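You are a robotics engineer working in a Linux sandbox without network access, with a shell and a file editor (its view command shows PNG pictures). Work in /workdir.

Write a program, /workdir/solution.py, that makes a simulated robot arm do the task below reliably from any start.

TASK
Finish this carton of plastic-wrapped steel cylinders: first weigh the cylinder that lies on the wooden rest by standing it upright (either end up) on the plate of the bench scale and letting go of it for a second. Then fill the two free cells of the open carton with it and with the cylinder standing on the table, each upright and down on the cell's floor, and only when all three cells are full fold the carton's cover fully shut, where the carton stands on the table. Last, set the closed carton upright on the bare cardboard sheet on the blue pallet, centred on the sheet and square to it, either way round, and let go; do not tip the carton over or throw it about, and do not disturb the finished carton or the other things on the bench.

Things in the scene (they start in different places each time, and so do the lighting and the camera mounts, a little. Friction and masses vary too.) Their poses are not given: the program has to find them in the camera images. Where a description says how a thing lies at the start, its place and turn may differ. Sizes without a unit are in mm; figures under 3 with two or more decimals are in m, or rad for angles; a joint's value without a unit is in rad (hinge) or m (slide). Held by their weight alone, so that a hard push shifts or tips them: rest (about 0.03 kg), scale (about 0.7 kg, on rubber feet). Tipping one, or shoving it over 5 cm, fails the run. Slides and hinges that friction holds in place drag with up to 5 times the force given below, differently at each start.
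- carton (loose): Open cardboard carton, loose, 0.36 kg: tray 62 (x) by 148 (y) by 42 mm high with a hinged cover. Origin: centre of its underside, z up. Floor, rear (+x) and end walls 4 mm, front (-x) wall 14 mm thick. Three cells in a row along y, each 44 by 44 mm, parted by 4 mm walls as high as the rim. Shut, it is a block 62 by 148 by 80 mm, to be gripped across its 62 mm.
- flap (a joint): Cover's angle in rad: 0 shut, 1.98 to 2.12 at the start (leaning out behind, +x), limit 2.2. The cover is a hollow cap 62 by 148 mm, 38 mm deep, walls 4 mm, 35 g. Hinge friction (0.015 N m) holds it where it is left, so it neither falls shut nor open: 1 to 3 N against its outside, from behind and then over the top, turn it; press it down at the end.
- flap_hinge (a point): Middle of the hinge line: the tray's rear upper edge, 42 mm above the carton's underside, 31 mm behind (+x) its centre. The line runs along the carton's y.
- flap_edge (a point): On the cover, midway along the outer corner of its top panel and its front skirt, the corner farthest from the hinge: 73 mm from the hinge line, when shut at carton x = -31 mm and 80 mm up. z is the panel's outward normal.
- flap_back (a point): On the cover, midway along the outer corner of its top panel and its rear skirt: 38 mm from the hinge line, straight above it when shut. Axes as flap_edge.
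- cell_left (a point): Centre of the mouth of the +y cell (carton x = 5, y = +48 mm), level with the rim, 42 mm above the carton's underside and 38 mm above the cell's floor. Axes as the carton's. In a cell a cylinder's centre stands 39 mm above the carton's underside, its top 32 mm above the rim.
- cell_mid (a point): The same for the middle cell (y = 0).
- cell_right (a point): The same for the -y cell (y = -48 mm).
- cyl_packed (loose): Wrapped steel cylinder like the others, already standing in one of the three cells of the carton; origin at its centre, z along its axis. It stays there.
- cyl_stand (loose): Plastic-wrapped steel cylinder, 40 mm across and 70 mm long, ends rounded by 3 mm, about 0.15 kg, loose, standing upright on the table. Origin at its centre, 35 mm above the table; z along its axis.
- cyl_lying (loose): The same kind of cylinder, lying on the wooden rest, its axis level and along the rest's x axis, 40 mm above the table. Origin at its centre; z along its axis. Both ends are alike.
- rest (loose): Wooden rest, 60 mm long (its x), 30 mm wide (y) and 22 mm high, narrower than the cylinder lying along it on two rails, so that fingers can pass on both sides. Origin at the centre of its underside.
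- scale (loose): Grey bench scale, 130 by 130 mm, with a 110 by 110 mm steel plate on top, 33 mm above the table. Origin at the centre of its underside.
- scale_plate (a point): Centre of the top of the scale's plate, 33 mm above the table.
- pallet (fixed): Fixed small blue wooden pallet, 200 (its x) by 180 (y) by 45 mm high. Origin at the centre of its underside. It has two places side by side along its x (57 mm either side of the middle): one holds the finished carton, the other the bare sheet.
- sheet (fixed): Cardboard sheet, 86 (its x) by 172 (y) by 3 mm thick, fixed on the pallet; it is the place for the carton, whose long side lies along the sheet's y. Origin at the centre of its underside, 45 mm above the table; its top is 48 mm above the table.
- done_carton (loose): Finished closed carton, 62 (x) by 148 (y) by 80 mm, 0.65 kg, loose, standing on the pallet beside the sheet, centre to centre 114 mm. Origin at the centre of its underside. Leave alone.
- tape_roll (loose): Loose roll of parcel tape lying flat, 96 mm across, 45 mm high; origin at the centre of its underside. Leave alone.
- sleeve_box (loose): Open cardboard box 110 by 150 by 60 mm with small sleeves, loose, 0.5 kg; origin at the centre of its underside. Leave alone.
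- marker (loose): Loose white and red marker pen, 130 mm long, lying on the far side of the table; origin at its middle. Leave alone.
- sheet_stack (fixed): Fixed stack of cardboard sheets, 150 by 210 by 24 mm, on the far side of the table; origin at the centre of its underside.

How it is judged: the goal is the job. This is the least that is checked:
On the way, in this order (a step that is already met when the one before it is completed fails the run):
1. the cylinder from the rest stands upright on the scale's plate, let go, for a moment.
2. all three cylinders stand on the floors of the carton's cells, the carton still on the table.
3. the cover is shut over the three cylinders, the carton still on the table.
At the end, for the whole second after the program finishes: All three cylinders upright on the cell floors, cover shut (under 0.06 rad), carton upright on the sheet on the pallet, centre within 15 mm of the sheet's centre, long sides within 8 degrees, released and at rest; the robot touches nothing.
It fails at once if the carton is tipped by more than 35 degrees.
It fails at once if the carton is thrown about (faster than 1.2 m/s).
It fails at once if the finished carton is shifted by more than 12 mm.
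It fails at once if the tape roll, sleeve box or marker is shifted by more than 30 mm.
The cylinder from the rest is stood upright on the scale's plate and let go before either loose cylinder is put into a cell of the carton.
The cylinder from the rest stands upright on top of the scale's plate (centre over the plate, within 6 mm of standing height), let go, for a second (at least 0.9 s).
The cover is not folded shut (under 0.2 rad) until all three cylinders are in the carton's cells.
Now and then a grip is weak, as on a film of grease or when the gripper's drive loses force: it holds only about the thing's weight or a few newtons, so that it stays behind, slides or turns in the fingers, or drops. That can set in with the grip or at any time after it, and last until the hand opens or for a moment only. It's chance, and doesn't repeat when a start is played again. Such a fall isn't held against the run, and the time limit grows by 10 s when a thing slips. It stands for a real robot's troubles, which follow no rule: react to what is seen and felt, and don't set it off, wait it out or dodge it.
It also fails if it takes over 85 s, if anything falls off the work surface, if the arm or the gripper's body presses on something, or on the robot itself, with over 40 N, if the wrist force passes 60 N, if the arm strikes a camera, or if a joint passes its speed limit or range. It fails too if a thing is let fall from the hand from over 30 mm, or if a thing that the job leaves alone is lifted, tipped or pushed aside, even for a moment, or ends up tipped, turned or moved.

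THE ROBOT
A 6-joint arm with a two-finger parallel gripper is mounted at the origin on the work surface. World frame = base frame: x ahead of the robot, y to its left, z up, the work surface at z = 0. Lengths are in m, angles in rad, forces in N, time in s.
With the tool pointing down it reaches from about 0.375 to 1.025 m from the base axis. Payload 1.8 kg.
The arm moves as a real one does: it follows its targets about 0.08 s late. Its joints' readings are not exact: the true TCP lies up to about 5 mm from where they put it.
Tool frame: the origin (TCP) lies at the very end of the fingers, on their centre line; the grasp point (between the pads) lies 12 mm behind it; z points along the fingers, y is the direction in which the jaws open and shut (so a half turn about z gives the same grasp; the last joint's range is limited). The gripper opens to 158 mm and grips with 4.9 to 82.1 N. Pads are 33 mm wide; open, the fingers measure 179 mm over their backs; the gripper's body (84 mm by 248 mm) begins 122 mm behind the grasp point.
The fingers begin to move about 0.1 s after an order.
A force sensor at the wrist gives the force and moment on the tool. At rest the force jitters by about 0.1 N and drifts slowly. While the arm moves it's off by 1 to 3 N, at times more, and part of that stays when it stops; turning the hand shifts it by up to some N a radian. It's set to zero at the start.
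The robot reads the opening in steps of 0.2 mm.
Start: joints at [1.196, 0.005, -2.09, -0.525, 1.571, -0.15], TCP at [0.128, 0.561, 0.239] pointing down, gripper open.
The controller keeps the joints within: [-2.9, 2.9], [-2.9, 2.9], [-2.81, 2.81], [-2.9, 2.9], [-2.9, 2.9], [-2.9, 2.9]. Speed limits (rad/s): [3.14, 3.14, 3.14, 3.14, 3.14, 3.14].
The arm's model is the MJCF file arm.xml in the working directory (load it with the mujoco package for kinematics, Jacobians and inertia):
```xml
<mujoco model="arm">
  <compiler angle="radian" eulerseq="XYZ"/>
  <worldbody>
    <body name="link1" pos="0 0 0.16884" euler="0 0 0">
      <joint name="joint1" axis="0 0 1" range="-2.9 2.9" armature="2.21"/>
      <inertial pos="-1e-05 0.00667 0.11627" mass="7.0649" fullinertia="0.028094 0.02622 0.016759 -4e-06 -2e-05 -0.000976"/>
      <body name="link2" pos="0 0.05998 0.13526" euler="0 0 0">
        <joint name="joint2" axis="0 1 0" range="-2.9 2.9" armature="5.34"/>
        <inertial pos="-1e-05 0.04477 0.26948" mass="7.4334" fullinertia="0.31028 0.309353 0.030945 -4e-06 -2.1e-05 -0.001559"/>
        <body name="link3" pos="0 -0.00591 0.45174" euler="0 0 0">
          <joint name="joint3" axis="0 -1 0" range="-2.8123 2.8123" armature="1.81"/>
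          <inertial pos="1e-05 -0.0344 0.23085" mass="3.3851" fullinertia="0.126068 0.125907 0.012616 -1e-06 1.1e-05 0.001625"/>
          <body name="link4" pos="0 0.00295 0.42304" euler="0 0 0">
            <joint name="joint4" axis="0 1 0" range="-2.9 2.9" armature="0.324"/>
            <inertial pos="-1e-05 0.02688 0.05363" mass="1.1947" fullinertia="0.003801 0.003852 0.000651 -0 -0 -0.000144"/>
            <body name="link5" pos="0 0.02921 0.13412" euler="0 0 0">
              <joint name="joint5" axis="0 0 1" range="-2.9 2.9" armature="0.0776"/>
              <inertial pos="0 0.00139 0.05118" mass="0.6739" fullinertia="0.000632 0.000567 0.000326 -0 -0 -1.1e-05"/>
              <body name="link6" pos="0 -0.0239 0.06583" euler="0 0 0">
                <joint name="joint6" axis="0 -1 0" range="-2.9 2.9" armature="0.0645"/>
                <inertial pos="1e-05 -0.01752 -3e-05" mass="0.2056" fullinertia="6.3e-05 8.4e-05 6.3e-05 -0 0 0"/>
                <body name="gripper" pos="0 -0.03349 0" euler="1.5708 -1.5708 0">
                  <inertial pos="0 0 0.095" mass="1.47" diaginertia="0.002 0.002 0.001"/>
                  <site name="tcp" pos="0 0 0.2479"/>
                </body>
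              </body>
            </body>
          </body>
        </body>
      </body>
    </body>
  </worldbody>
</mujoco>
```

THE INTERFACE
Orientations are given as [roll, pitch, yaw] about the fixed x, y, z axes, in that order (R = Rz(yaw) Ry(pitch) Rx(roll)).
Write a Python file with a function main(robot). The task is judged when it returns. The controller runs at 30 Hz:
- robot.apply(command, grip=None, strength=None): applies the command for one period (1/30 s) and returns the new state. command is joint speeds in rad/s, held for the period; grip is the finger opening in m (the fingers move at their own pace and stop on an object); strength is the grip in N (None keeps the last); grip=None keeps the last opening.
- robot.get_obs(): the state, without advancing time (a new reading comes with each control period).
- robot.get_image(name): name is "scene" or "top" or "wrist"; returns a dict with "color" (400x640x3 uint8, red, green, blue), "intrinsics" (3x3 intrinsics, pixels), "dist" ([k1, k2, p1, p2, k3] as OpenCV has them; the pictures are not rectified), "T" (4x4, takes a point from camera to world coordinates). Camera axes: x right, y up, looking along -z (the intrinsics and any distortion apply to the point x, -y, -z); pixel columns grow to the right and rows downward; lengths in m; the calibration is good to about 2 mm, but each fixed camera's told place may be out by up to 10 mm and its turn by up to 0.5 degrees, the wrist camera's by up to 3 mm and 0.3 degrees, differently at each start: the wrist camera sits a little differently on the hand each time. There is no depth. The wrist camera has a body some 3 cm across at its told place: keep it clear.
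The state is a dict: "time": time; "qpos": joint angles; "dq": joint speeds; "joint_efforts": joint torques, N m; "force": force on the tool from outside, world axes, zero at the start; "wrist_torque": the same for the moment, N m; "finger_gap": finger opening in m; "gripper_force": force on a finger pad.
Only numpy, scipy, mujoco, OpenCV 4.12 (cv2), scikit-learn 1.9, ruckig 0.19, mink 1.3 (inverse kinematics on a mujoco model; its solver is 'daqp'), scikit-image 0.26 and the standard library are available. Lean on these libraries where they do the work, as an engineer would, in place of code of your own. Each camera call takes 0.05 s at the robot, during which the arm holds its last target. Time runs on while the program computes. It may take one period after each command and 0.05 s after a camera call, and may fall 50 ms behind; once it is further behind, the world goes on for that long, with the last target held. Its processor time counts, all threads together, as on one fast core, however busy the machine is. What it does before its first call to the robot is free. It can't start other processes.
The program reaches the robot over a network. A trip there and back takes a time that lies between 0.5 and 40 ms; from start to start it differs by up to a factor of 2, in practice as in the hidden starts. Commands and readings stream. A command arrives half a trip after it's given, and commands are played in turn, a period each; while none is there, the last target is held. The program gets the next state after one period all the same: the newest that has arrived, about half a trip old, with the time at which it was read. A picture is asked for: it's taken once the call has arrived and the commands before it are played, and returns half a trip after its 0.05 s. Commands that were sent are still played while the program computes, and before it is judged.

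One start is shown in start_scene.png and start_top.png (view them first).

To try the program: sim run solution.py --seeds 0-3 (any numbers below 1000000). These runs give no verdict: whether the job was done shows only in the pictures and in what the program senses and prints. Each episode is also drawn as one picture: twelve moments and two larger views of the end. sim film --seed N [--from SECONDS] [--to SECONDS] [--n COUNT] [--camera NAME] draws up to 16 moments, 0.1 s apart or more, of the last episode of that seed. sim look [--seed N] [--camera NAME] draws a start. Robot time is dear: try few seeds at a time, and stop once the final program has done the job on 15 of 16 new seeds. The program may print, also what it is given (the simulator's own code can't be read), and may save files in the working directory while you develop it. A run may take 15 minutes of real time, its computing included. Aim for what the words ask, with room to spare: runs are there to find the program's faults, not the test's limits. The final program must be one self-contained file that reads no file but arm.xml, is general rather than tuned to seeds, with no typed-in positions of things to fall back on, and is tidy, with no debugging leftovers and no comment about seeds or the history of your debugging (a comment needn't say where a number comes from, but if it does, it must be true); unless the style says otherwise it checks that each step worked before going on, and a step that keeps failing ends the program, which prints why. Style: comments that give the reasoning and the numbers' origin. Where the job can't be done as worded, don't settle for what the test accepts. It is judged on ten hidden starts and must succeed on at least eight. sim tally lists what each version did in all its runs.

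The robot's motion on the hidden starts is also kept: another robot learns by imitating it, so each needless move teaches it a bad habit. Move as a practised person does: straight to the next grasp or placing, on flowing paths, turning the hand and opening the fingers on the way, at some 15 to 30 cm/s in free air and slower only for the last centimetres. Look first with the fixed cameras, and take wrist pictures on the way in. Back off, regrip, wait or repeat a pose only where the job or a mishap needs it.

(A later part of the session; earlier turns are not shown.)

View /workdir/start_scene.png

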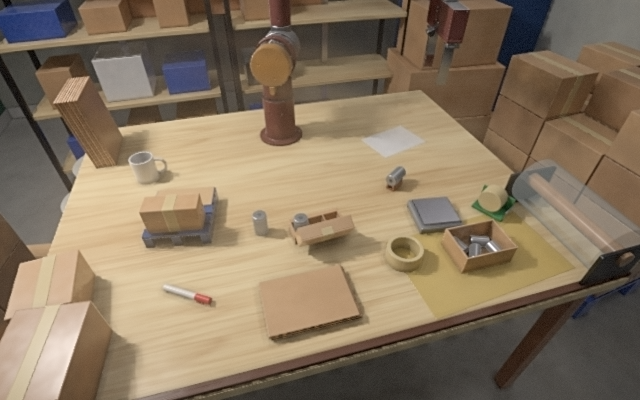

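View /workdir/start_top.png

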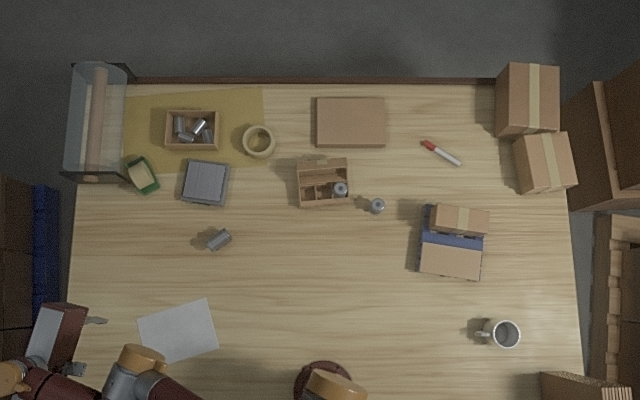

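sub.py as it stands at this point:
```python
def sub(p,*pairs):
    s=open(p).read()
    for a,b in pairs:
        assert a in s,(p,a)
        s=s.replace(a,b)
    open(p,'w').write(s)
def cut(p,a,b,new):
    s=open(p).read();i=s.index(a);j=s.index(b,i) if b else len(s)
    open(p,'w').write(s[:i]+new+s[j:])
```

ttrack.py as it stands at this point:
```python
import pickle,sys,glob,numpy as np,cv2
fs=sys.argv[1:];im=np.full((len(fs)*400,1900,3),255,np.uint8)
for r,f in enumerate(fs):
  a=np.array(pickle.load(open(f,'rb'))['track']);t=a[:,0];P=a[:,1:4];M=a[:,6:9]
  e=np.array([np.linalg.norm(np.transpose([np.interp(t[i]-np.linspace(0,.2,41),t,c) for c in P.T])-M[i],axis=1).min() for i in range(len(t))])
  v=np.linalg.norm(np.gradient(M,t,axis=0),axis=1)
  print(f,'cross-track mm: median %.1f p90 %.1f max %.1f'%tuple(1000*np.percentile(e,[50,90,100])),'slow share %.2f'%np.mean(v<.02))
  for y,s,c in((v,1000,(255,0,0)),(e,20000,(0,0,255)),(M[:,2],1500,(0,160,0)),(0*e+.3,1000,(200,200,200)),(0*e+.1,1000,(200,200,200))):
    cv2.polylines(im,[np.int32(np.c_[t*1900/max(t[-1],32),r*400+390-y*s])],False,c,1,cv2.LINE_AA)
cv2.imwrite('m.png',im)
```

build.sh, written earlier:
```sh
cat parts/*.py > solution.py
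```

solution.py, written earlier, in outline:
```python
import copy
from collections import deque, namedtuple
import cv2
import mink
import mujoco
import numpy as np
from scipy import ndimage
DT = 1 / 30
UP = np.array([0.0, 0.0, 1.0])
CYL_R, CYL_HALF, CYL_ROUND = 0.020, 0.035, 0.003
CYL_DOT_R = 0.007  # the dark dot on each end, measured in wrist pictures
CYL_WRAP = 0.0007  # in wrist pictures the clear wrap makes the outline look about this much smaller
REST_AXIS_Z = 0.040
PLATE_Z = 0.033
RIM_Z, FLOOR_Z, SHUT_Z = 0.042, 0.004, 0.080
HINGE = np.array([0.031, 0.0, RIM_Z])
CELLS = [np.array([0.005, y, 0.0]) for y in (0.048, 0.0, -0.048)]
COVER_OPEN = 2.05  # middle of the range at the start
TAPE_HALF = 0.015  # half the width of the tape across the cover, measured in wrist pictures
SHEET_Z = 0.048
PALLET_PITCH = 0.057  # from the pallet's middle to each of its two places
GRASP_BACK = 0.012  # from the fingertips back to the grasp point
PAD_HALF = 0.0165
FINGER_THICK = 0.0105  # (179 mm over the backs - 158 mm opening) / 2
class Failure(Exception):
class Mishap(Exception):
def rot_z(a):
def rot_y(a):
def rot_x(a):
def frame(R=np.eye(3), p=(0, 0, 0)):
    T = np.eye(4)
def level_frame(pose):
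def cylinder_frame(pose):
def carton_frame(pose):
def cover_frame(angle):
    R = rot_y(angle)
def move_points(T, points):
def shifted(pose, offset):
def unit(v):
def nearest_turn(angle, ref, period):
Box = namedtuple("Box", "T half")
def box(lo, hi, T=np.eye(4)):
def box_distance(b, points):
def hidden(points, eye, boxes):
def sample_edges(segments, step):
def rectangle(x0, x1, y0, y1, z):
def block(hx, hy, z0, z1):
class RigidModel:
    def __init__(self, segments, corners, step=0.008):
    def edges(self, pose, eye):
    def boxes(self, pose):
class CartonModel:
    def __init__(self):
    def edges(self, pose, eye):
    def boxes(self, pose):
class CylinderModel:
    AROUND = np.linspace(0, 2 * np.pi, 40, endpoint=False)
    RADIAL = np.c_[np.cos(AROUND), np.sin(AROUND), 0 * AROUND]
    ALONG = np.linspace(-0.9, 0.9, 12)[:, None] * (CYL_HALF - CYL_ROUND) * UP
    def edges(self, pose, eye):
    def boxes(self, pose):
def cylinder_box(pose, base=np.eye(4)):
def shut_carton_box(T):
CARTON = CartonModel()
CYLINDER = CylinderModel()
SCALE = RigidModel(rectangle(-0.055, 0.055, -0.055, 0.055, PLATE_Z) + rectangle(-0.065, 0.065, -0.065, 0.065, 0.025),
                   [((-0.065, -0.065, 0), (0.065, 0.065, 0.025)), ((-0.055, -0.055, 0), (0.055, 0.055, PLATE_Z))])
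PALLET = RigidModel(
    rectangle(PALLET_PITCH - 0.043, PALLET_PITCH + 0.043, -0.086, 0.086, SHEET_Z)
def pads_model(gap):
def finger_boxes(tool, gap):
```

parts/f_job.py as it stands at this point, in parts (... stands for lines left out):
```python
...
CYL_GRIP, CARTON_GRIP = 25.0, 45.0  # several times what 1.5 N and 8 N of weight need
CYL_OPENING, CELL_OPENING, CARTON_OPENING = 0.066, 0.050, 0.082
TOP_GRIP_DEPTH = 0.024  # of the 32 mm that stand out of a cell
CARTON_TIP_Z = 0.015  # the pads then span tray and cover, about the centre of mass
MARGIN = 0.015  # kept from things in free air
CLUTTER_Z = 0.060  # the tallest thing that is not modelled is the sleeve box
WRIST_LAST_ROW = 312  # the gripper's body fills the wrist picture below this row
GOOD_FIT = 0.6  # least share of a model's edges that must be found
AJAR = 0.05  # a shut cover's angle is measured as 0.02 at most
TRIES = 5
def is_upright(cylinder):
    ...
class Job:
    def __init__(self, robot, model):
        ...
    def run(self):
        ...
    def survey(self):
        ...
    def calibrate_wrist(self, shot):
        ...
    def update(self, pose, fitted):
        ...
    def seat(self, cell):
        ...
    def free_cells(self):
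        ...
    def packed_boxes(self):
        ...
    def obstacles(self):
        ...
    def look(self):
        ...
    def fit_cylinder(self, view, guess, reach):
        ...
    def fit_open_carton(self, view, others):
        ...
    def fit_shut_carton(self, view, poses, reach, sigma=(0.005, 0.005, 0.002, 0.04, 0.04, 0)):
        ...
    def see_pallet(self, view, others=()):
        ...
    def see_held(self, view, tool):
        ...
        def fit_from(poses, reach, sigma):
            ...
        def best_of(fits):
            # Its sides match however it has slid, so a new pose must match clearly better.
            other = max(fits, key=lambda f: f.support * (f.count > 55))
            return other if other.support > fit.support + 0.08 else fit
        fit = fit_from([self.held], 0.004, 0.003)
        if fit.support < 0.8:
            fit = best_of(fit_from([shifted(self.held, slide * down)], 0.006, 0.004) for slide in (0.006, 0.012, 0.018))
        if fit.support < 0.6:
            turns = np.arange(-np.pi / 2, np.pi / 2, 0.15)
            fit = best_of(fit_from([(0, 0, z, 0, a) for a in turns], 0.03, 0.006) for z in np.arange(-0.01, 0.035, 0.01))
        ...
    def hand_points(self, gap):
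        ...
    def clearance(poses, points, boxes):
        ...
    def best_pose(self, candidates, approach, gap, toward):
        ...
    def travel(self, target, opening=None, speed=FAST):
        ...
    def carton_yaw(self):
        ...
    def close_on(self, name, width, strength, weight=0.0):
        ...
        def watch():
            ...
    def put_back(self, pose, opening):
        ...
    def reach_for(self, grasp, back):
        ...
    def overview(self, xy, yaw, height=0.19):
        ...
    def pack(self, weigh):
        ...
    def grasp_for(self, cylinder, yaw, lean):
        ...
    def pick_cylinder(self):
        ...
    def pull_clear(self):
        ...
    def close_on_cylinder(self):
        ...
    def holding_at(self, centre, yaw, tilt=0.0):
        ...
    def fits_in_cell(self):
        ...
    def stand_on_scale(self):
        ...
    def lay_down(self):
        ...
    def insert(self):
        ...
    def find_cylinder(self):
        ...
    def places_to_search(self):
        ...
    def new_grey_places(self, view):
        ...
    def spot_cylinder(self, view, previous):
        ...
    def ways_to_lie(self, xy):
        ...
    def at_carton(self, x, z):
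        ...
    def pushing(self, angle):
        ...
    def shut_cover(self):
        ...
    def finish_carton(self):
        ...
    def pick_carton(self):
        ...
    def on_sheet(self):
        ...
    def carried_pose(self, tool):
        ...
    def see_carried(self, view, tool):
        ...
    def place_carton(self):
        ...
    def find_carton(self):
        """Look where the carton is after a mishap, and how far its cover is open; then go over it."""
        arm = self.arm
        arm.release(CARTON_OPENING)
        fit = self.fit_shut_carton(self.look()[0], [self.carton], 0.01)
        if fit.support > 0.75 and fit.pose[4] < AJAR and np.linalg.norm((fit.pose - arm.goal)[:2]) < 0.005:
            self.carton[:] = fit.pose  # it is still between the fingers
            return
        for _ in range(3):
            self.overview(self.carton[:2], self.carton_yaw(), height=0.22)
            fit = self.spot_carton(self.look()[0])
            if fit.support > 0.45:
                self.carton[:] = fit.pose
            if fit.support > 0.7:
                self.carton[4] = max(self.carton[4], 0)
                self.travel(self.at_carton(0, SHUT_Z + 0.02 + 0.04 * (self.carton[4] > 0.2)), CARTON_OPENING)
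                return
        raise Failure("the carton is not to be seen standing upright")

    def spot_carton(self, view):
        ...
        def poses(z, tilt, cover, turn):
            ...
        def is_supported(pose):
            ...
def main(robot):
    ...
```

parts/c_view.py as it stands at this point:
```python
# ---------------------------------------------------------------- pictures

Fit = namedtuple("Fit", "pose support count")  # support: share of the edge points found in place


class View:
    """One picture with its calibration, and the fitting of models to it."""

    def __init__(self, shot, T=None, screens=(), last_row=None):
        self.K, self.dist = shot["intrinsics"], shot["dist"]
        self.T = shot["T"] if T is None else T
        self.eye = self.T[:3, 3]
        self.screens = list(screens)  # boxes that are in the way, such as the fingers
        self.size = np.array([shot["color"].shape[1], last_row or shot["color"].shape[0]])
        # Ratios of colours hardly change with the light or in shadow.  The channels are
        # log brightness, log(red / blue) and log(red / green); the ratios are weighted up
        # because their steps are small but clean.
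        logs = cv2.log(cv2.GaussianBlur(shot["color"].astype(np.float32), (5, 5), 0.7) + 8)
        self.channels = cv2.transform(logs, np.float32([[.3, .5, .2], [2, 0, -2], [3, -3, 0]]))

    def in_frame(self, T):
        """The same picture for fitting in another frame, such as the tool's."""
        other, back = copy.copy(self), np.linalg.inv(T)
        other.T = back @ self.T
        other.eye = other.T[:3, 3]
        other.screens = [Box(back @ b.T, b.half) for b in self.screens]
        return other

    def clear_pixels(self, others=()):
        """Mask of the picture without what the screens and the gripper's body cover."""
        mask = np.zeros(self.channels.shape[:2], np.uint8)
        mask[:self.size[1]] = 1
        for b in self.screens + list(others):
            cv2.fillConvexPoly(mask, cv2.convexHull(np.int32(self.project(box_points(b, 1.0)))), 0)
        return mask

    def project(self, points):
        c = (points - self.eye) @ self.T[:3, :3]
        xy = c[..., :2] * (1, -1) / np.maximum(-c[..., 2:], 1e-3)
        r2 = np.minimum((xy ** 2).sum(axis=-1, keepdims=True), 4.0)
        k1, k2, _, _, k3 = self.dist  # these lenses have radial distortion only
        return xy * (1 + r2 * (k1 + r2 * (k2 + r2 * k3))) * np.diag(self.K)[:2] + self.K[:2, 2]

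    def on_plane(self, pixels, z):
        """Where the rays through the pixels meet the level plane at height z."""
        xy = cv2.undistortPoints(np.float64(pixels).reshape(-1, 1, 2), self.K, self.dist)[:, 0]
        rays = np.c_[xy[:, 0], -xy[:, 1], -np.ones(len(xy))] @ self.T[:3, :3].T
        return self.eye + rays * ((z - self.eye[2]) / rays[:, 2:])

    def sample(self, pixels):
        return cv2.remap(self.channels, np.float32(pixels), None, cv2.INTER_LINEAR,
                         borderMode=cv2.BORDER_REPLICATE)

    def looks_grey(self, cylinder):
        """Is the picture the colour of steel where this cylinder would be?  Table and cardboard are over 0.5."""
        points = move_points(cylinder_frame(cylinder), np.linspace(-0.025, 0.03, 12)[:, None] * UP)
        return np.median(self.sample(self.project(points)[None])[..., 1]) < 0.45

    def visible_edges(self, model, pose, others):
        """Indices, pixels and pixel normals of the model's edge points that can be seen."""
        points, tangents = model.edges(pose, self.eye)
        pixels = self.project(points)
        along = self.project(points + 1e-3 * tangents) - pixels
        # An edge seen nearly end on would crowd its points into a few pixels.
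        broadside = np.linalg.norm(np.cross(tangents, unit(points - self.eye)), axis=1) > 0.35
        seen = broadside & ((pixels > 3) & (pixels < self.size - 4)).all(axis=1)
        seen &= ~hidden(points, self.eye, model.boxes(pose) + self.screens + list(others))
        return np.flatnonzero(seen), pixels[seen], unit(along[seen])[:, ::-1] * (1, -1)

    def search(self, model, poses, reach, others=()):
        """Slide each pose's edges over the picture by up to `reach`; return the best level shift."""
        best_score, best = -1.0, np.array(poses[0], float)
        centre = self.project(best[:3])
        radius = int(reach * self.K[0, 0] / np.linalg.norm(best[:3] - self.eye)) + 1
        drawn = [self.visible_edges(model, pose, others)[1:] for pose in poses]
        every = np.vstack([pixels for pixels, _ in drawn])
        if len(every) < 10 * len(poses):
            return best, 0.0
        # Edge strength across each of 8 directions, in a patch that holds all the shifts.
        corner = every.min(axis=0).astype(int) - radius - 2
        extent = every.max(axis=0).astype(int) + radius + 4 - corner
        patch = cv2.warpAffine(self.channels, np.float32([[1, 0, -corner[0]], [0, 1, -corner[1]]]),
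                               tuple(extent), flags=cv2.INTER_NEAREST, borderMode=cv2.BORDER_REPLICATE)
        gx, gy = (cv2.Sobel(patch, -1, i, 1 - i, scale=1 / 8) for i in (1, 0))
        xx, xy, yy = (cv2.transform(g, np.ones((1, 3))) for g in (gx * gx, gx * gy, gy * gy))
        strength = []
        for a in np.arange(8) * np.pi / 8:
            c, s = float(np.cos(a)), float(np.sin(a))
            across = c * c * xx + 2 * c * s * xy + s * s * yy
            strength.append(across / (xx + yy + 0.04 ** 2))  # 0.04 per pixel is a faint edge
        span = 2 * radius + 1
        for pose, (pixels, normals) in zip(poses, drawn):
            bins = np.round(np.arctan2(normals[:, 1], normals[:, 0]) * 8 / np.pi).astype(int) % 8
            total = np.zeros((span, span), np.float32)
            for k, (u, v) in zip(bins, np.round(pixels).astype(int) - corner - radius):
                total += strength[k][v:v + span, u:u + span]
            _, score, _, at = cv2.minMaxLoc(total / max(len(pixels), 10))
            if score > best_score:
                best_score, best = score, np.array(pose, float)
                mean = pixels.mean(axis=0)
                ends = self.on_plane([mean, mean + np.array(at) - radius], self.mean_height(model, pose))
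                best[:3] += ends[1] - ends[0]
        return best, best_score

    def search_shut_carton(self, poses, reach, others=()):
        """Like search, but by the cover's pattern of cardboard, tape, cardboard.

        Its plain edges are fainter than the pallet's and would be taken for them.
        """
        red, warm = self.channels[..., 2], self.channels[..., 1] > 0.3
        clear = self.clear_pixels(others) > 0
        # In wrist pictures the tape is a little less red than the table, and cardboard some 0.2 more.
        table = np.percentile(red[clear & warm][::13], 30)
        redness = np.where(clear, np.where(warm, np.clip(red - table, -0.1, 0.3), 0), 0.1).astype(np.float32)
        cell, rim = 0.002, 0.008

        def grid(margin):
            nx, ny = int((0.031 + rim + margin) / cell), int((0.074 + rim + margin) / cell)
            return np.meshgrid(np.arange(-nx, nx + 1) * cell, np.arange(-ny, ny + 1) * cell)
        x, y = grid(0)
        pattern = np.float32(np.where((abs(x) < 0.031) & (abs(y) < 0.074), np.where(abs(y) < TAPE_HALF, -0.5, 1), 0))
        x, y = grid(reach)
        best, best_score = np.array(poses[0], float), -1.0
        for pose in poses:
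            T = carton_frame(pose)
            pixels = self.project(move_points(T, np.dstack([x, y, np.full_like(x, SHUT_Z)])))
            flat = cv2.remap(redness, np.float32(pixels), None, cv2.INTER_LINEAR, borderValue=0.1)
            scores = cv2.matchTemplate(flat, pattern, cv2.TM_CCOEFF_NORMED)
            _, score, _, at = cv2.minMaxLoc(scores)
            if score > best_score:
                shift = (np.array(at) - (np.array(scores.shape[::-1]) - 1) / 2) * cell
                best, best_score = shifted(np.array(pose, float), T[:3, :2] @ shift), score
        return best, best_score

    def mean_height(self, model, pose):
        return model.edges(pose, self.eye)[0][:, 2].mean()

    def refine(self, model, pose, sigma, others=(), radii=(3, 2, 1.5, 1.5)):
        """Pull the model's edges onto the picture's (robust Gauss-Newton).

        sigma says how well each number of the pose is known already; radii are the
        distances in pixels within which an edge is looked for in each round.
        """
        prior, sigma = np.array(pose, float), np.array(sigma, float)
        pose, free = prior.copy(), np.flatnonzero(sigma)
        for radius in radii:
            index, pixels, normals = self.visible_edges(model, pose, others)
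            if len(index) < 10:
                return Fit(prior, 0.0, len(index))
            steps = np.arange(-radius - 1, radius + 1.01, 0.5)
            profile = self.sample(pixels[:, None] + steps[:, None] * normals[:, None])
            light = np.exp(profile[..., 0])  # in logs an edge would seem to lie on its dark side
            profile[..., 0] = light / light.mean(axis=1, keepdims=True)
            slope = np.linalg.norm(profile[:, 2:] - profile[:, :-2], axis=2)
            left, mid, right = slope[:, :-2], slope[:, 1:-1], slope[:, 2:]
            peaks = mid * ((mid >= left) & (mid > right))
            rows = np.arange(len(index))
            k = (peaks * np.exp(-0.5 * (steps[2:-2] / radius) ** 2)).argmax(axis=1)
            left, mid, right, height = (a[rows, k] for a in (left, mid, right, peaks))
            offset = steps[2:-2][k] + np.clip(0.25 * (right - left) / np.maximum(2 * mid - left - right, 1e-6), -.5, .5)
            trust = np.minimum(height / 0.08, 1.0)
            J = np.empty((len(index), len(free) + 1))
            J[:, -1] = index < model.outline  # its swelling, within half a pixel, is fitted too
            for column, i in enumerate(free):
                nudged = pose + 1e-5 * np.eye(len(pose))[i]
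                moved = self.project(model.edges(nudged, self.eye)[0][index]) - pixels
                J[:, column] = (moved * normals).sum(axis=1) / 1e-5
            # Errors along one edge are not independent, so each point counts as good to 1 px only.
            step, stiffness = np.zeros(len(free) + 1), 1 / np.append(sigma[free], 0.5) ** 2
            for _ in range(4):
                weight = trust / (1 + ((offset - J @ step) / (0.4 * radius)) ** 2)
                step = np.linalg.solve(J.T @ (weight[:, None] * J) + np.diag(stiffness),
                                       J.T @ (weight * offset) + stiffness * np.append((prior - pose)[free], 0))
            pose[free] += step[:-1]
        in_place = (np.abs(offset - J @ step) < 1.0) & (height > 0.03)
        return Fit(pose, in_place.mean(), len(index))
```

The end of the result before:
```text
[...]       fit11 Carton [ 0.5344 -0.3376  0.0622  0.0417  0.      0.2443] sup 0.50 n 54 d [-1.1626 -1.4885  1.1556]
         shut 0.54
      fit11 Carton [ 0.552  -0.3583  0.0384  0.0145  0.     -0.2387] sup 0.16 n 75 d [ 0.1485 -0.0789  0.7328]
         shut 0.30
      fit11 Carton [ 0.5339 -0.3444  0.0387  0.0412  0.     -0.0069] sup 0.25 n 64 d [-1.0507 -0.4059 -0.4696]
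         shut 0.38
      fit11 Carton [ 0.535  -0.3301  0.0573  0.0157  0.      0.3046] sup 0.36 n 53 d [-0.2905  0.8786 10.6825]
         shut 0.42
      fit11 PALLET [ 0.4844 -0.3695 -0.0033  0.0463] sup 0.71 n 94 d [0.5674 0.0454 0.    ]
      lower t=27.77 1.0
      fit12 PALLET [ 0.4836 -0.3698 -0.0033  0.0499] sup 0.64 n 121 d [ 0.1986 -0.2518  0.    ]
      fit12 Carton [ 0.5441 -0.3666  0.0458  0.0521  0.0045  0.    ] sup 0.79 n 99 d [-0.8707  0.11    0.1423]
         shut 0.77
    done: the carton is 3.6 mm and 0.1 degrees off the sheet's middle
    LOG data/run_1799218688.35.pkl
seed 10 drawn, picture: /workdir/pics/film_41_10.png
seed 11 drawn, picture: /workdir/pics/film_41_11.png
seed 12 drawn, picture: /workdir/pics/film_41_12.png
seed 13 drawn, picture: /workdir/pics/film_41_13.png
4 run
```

```bash
cd /workdir && python - <<'E'
from sub import sub
sub('parts/f_job.py',("np.linalg.norm((fit.pose - arm.goal)[:2]) < 0.005","np.linalg.norm(fit.pose[:2] - arm.goal[:2]) < 0.005"))
E
cat show.py; python show.py data/run_1799218688.35.pkl 10 11 12
```

View /workdir/m.png

```text
import pickle,glob,sys
from solution import *
import solution as S
from viz import *
f=sys.argv[1] if len(sys.argv)>1 and sys.argv[1]!='-' else sorted(glob.glob('data/run*'))[-1]
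L=pickle.load(open(f,'rb'));ims=[]
sel=[int(a) for a in sys.argv[2:]]
for i,(n,k,s) in enumerate(L['shots']):
  if (sel and i not in sel) or (not sel and i<2): continue
  fs=[x for x in L['fits'] if x['idx']==i and x['name']!='RigidModel']
  k2=3 if sel and len(sel)<=4 else 2
  im=cv2.resize(s['color'][...,::-1],None,fx=k2,fy=k2,interpolation=cv2.INTER_CUBIC)
  for x in fs:
    v=View(s,x['T'],[Box(*b) for b in x['screens']],x['size'][1])
    for u in v.visible_edges({'CartonModel':CARTON,'SCALE':SCALE,'PALLET':PALLET}.get(x['name'],CYLINDER),x['pose'],[Box(*b) for b in x['others']])[1]:
      cv2.circle(im,tuple(np.round((u+.5)*k2-.5).astype(int)),1,(0,255,0) if x['support']>.6 else (0,0,255),-1)
  im=cv2.resize(im[:330*k2,100*k2:540*k2] if n=='wrist' else im[70*k2:,100*k2:540*k2],(960,720) if k2==3 else (640,480),interpolation=cv2.INTER_AREA)
  t=L['states'][max(k-1,0)][2]['time']
  cv2.putText(im,f'{i} {n} t={t:.1f}',(5,22),0,.7,(255,255,255),2);ims.append(im)
cv2.imwrite('m.png',grid(ims,2 if sel and len(sel)<=4 else 3))
```

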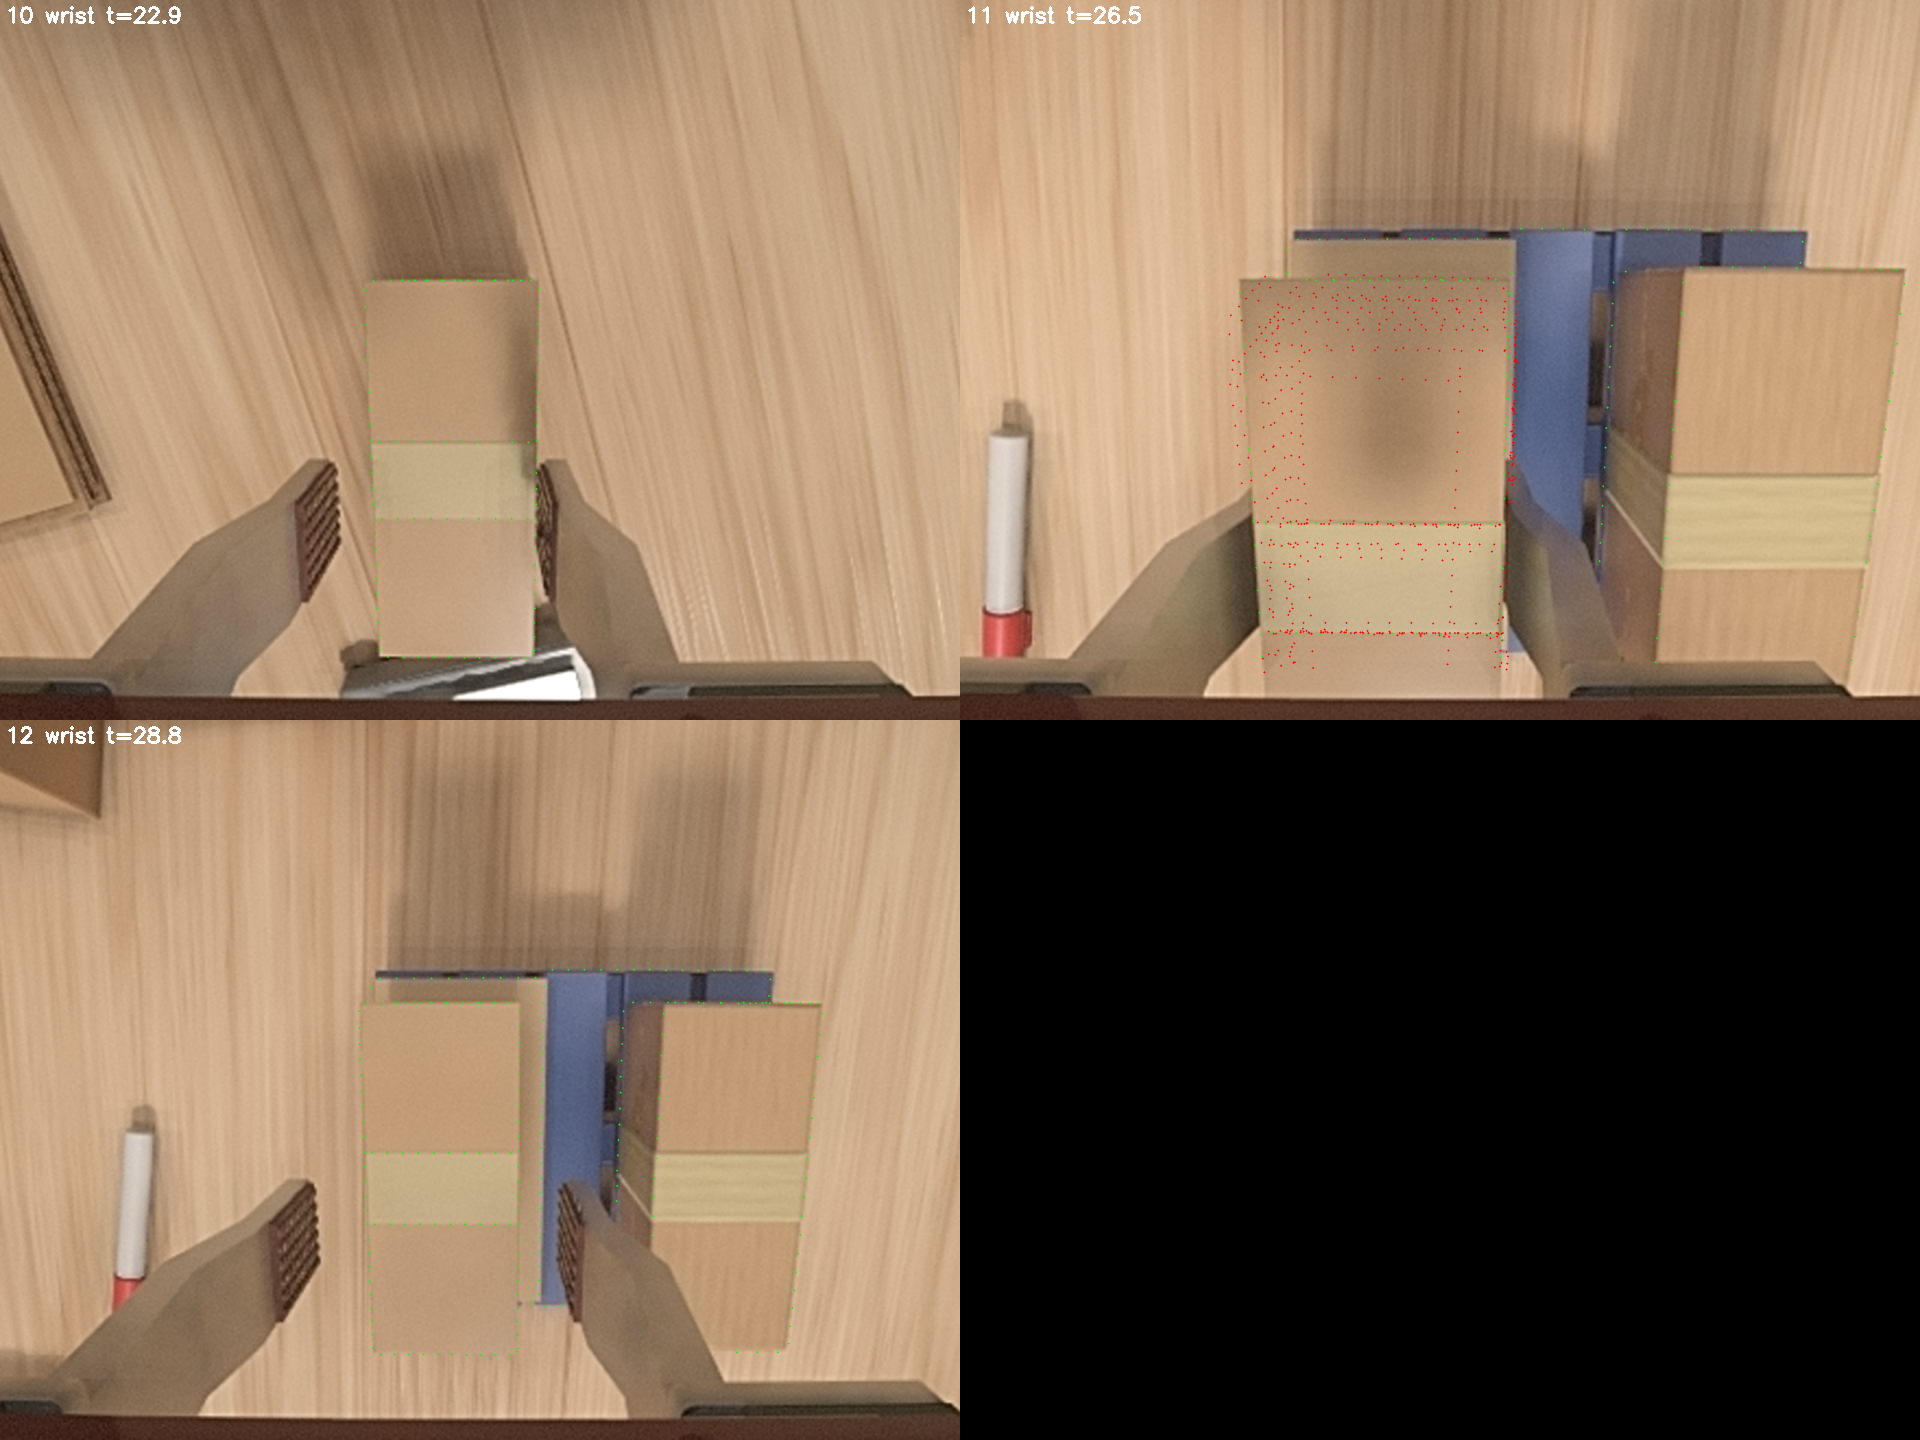

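```bash
cd /workdir && sh build.sh && cat > tshut.py <<'E'
import pickle,glob,sys
from solution import *
for f in sorted(glob.glob('data/run*')):
  L=pickle.load(open(f,'rb'))
  done=set()
  for x in L['fits']:
    if x['name']!='CartonModel' or abs(x['pose'][4])>0.05 or x['support']<0.75 or x['idx'] in done or len(x['pose'])<6: continue
    done.add(x['idx'])
    n,k,s=L['shots'][x['idx']]
    v=View(s,x['T'],[Box(*b) for b in x['screens']],x['size'][1])
    T=carton_frame(x['pose'])
    def col(pts): return np.median(v.sample(v.project(move_points(T,pts))[None])[0],axis=0)
    c=col([(a,b,SHUT_Z) for a in(-.02,0,.02) for b in(-.06,-.04,-.025,.025,.04)]); t=col([(a,b,SHUT_Z) for a in(-.02,0,.02) for b in(-.01,0,.01)])
    red,warm=v.channels[...,2],v.channels[...,1]>.3
    tab=np.percentile(red[(v.clear_pixels()>0)&warm][::13],30)
    p,m=v.search_shut_carton([x['pose']+(0.004,-0.005,0,a,0,0) for a in(-.06,0,.06)],0.03,[Box(*b) for b in x['others']])
    print(f[-10:-4],x['idx'],f'card {c[2]:.2f} tape {t[2]:.2f} table {tab:.2f} | warm {c[1]:.2f} {t[1]:.2f} sup {x["support"]:.2f} match {m:.2f} err',np.round((p-x['pose'])[:2]*1000))
E
python tshut.py
```

```text
492.65 10 card 0.64 tape 0.37 table 0.40 | warm 0.96 0.77 sup 0.94 match 0.91 err [1. 1.]
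492.65 11 card 0.65 tape 0.37 table 0.39 | warm 0.96 0.77 sup 0.97 match 0.91 err [3. 1.]
492.65 12 card 0.66 tape 0.35 table 0.39 | warm 0.97 0.75 sup 0.93 match 0.69 err [ 0. -1.]
492.65 13 card 0.62 tape 0.36 table 0.39 | warm 0.91 0.76 sup 0.96 match 0.85 err [-1. -0.]
538.71 10 card 0.63 tape 0.35 table 0.45 | warm 0.96 0.77 sup 0.93 match 0.80 err [ 1. -0.]
538.71 11 card 0.63 tape 0.35 table 0.44 | warm 0.96 0.77 sup 0.92 match 0.81 err [ 1. -0.]
538.71 12 card 0.61 tape 0.33 table 0.44 | warm 0.94 0.73 sup 0.78 match 0.73 err [-1.  0.]
538.71 13 card 0.60 tape 0.34 table 0.45 | warm 0.89 0.75 sup 0.75 match 0.86 err [-3.  8.]
538.71 15 card 0.58 tape 0.34 table 0.44 | warm 0.86 0.74 sup 0.78 match 0.81 err [-3. 12.]
538.71 17 card 0.59 tape 0.36 table 0.44 | warm 0.89 0.74 sup 0.78 match 0.79 err [-6. 11.]
538.71 18 card 0.57 tape 0.59 table 0.44 | warm 0.91 0.87 sup 0.85 match 0.65 err [-6. 22.]
938.90 10 card 0.63 tape 0.40 table 0.40 | warm 0.93 0.81 sup 0.94 match 0.88 err [0. 1.]
938.90 11 card 0.67 tape 0.38 table 0.39 | warm 1.01 0.77 sup 0.94 match 0.65 err [1. 1.]
938.90 12 card 0.61 tape 0.36 table 0.40 | warm 0.91 0.75 sup 0.97 match 0.78 err [4. 1.]
942.87 10 card 0.61 tape 0.34 table 0.49 | warm 0.92 0.73 sup 0.86 match 0.69 err [-2.  1.]
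942.87 11 card 0.61 tape 0.33 table 0.45 | warm 0.91 0.72 sup 0.93 match 0.72 err [-3. -0.]
942.87 12 card 0.60 tape 0.34 table 0.46 | warm 0.91 0.74 sup 0.80 match 0.80 err [-3.  0.]
948.84 10 card 0.63 tape 0.34 table 0.43 | warm 0.95 0.73 sup 0.95 match 0.70 err [1. 1.]
948.84 11 card 0.62 tape 0.33 table 0.43 | warm 0.94 0.70 sup 0.94 match 0.70 err [-0.  1.]
948.84 12 card 0.62 tape 0.35 table 0.43 | warm 0.93 0.76 sup 0.93 match 0.82 err [-2.  0.]
974.17 12 card 0.62 tape 0.34 table 0.50 | warm 0.95 0.76 sup 0.90 match 0.78 err [ 2. -1.]
974.17 13 card 0.61 tape 0.33 table 0.48 | warm 0.94 0.72 sup 0.91 match 0.68 err [-1.  0.]
974.17 14 card 0.60 tape 0.34 table 0.49 | warm 0.93 0.74 sup 0.91 match 0.85 err [-3. -0.]
168.81 13 card 0.64 tape 0.37 table 0.41 | warm 0.98 0.79 sup 0.91 match 0.88 err [2. 1.]
168.81 14 card 0.63 tape 0.35 table 0.40 | warm 0.97 0.75 sup 0.93 match 0.70 err [-0. -1.]
168.81 15 card 0.62 tape 0.36 table 0.40 | warm 0.96 0.78 sup 0.89 match 0.85 err [-0. -1.]
203.51 11 card 0.58 tape 0.32 table 0.50 | warm 0.90 0.74 sup 0.90 match 0.62 err [0. 1.]
203.51 16 card 0.56 tape 0.30 table 0.49 | warm 0.88 0.70 sup 0.97 match 0.64 err [-3.  0.]
215.31 18 card 0.65 tape 0.39 table 0.52 | warm 0.96 0.82 sup 0.83 match 0.72 err [2. 1.]
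215.31 19 card 0.70 tape 0.39 table 0.50 | warm 1.06 0.82 sup 0.89 match 0.74 err [-1.  0.]
215.31 20 card 0.64 tape 0.37 table 0.51 | warm 0.95 0.78 sup 0.81 match 0.78 err [-3.  0.]
219.72 15 card 0.62 tape 0.33 table 0.41 | warm 0.95 0.78 sup 0.87 match 0.85 err [2. 1.]
219.72 16 card 0.62 tape 0.33 table 0.41 | warm 0.97 0.78 sup 0.88 match 0.73 err [-2. -1.]
520.89 10 card 0.60 tape 0.32 table 0.38 | warm 0.91 0.73 sup 0.98 match 0.90 err [-2. -0.]
525.24 10 card 0.64 tape 0.35 table 0.40 | warm 0.98 0.78 sup 0.88 match 0.92 err [ 1. -0.]
526.74 10 card 0.60 tape 0.34 table 0.53 | warm 0.90 0.69 sup 0.97 match 0.42 err [ 5. -1.]
534.67 12 card 0.63 tape 0.35 table 0.44 | warm 0.98 0.79 sup 0.95 match 0.90 err [ 0. -1.]
674.90 10 card 0.64 tape 0.36 table 0.40 | warm 0.98 0.79 sup 0.89 match 0.93 err [ 1. -0.]
674.90 11 card 0.65 tape 0.36 table 0.39 | warm 0.99 0.82 sup 0.92 match 0.74 err [-1.  0.]
687.29 10 card 0.60 tape 0.32 table 0.38 | warm 0.91 0.72 sup 0.98 match 0.90 err [-2. -0.]
687.29 12 card 0.60 tape 0.32 table 0.36 | warm 0.91 0.74 sup 0.85 match 0.88 err [-1.  0.]
688.35 10 card 0.60 tape 0.33 table 0.53 | warm 0.91 0.69 sup 0.94 match 0.41 err [ 5. -1.]
688.35 11 card 0.61 tape 0.32 table 0.52 | warm 0.91 0.67 sup 0.81 match 0.59 err [-0.  1.]
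688.35 12 card 0.60 tape 0.34 table 0.53 | warm 0.89 0.72 sup 0.79 match 0.75 err [ 2. -1.]
706.08 10 card 0.63 tape 0.35 table 0.43 | warm 0.98 0.79 sup 0.97 match 0.89 err [ 0. -1.]
706.08 13 card 0.62 tape 0.34 table 0.45 | warm 0.96 0.78 sup 0.98 match 0.90 err [ 0. -1.]
706.08 14 card 0.65 tape 0.34 table 0.42 | warm 1.02 0.78 sup 0.90 match 0.74 err [-0. -1.]
706.08 15 card 0.62 tape 0.35 table 0.43 | warm 0.97 0.80 sup 0.88 match 0.90 err [-2.  1.]
```

```bash
cd /workdir && python - <<'E'
from sub import sub
sub('parts/c_view.py',
("""        # In wrist pictures the tape is a little less red than the table, and cardboard some 0.2 more.
        table = np.percentile(red[clear & warm][::13], 30)
        redness = np.where(clear, np.where(warm, np.clip(red - table, -0.1, 0.3), 0), 0.1).astype(np.float32)
""","""        # Redness measured in wrist pictures.  The table's lies anywhere between the two.
        tape, cardboard, unknown = 0.34, 0.62, 0.5
        table = np.percentile(red[clear & warm][::13], 30)
        redness = np.float32(np.where(clear, np.where(warm, np.clip(red, 0.3, 0.7), table), unknown))
"""),
("""        pattern = np.float32(np.where((abs(x) < 0.031) & (abs(y) < 0.074), np.where(abs(y) < TAPE_HALF, -0.5, 1), 0))
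""","""        cover = np.where(abs(y) < TAPE_HALF, tape, cardboard)
        pattern = np.float32(np.where((abs(x) < 0.031) & (abs(y) < 0.074), cover, table))
"""),("borderValue=0.1","borderValue=unknown"))
E
sh build.sh; python tshut.py | awk '{print $1,$2,$8,$14,$16,$18,$19,$20}' | column -c 200
```

```text
bash: column: command not found
```

```bash
cd /workdir && python tshut.py | awk '{print $1,$2,$8,$14,$16,$18,$19,$20}' | paste - - -
```

```text
492.65 10 0.40 0.94 0.89 [1. 1.] 	492.65 11 0.39 0.97 0.89 [3. 1.] 	492.65 12 0.39 0.93 0.67 [ 0. -1.]
492.65 13 0.39 0.96 0.82 [-3. 0.] 	538.71 10 0.45 0.93 0.82 [ 1. -0.]	538.71 11 0.44 0.92 0.83 [ 1. -0.]
538.71 12 0.44 0.78 0.72 [-1. -2.] 	538.71 13 0.45 0.75 0.87 [-3. 8.] 	538.71 15 0.44 0.78 0.84 [-3. 12.] 
538.71 17 0.44 0.78 0.83 [-6. 11.] 	538.71 18 0.44 0.85 0.64 [-6. 22.] 	938.90 10 0.40 0.94 0.86 [0. 1.] 
938.90 11 0.39 0.94 0.64 [1. 1.] 	938.90 12 0.40 0.97 0.74 [-5. -0.] 	942.87 10 0.49 0.86 0.82 [-2. 1.] 
942.87 11 0.45 0.93 0.72 [-1. 1.] 	942.87 12 0.46 0.80 0.84 [-3. 0.] 	948.84 10 0.43 0.95 0.69 [1. 1.] 
948.84 11 0.43 0.94 0.69 [-0. -1.] 	948.84 12 0.43 0.93 0.81 [-2. 0.] 	974.17 12 0.50 0.90 0.86 [ 2. -1.]
974.17 13 0.48 0.91 0.76 [-1. 0.] 	974.17 14 0.49 0.91 0.90 [-1. 0.] 	168.81 13 0.41 0.91 0.87 [2. 1.] 
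168.81 14 0.40 0.93 0.67 [-0. -1.] 	168.81 15 0.40 0.89 0.83 [-0. -1.] 	203.51 11 0.50 0.90 0.79 [0. 1.] 
203.51 16 0.49 0.97 0.80 [-3. 0.] 	215.31 18 0.52 0.83 0.89 [-0. 1.] 	215.31 19 0.50 0.89 0.67 [-1. 0.] 
215.31 20 0.51 0.81 0.87 [-1. 0.] 	219.72 15 0.41 0.87 0.82 [2. 1.] 	219.72 16 0.41 0.88 0.70 [-2. -1.] 
520.89 10 0.38 0.98 0.84 [-2. -0.] 	525.24 10 0.40 0.88 0.90 [ 1. -0.]	526.74 10 0.53 0.97 0.70 [2. 0.] 
534.67 12 0.44 0.95 0.90 [ 0. -1.]	674.90 10 0.40 0.89 0.91 [ 1. -0.]	674.90 11 0.39 0.92 0.72 [-1. 0.] 
687.29 10 0.38 0.98 0.84 [-2. -0.] 	687.29 12 0.36 0.85 0.83 [-1. 0.] 	688.35 10 0.53 0.94 0.71 [2. 0.] 
688.35 11 0.52 0.81 0.76 [-0. 1.] 	688.35 12 0.53 0.79 0.90 [-0. 1.] 	706.08 10 0.43 0.97 0.90 [ 0. -1.]
706.08 13 0.45 0.98 0.92 [ 0. -1.]	706.08 14 0.42 0.90 0.72 [-0. -1.] 	706.08 15 0.43 0.88 0.89 [-2. 1.]
```

```bash
cd /workdir && python - <<'E'
from sub import sub
sub('parts/f_job.py',("for z in np.arange(-0.01, 0.035, 0.01))","for z in np.arange(-0.02, 0.035, 0.01))"))
E
sh build.sh; cat > tmock.py <<'E'
"""Offline: call the rare branches on a kinematic stand-in that replays logged pictures, to catch coding errors."""
import pickle,sys,traceback,time
from solution import *
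L=pickle.load(open(sys.argv[1],'rb'))
class Fake:
    def __init__(s):
        s.o=dict(L['states'][0][2]); s.o['force']=np.zeros(3); s.stop=0.04; s.k=1; s.g=0.158
    def get_obs(s): return s.o
    def apply(s,c,grip=None,strength=None):
        o=dict(s.o); o['qpos']=o['qpos']+np.array(c)*DT; o['dq']=np.array(c); o['time']+=DT
        if grip is not None: s.g=grip
        o['finger_gap']=max(o['finger_gap']+np.clip(s.g-o['finger_gap'],-.004,.004),s.stop); o['gripper_force']=45.
        s.o=o; return o
    def get_image(s,n):
        return L['shots'][s.k if n=='wrist' else 0][2]
model=mujoco.MjModel.from_xml_path('arm.xml')
def fresh():
    r=Fake(); j=Job(r,model); j.survey(); return r,j
def t(name,f):
    r,j=fresh(); t0=time.process_time()
    try: print(name,'->',f(r,j),end=' ')
    except (Mishap,Failure) as e: print(name,'->',type(e).__name__,e,end=' ')
    except Exception: traceback.print_exc()
    print(f'[t={j.arm.time:.1f} cpu {time.process_time()-t0:.1f}]')
def pc(r,j):
    j.loose[0][:]=(*(j.scale[:2]+rot_z(j.scale[3])[:2,1]*-0.085),CYL_R,j.scale[3],np.pi/2); r.stop=.07; j.pick_cylinder()
def ld(r,j):
    j.held=np.array([0,0,0,0,1.3]); j.stand_on_scale()
def fc(r,j): r.k=10; j.loose[0][:2]+=0.1; return j.find_cylinder()
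def sc(r,j):
    out=[]
    for k in range(2,len(L['shots'])):
        r.k=k; out.append(j.spot_cylinder(j.look()[0],j.loose[0]))
    return out
def fk(r,j): r.k=2; j.loose=[]; j.find_carton()
def fk2(r,j): r.k=10; j.loose=[]; j.carton[:2]=j.pallet[:2]+(0,.1); j.find_carton()
def fin(r,j): r.k=10; j.loose=[]; r.stop=.062; j.finish_carton()
def pk(r,j): r.k=2; j.pack(True)
for f in (pc,ld,fc,sc,fk,fk2,fin,pk): t(f.__name__,f)
E
python tmock.py data/run_1799218688.35.pkl
```

```bash
cd /workdir && python ttrack.py data/run_1799218687.29.pkl
```

View /workdir/m.png

```text
pc -> Mishap the cylinder lay against something and was pulled clear [t=6.9 cpu 0.2]
ld -> Mishap the cylinder had turned in the fingers and was laid down [t=4.6 cpu 0.1]
fc -> Failure the cylinder is nowhere to be seen [t=10.4 cpu 0.9]
sc -> [array([0.42014067, 0.29570113, 0.03120666, 2.26821017, 1.50617038]), None, array([0.56611939, 0.20255357, 0.068     , 0.        , 0.        ]), array([0.56479465, 0.11496242, 0.07187691, 2.85859871, 1.57897913]), array([0.54865038, 0.0850557 , 0.035     , 0.        , 0.        ]), None, None, array([0.54879391, 0.08388293, 0.035     , 0.        , 0.        ]), None, None, array([ 0.48142756, -0.42373002,  0.06781911,  1.60957694,  1.58047433])] [t=0.2 cpu 4.0]
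fk -> None [t=4.5 cpu 0.5]
fk2 -> Failure the carton is not to be seen standing upright [t=4.5 cpu 2.1]
9.6 s: the cover did not come down on the tray
13.7 s: the grip on the carton gave way as it was lifted
15.5 s: the grip on the carton gave way as it was lifted
17.3 s: the grip on the carton gave way as it was lifted
19.0 s: the grip on the carton gave way as it was lifted
fin -> Failure no success in 5 tries at shutting the carton and setting it on the sheet [t=19.1 cpu 1.0]
9.7 s: the cylinder did not stay upright on the scale
19.6 s: the cylinder did not stay upright on the scale
29.5 s: the cylinder did not stay upright on the scale
39.4 s: the cylinder did not stay upright on the scale
49.3 s: the cylinder did not stay upright on the scale
pk -> Failure no success in 5 tries at packing a cylinder [t=49.4 cpu 7.1]
```

```text
data/run_1799218687.29.pkl cross-track mm: median 1.5 p90 3.9 max 10.3 slow share 0.23
```

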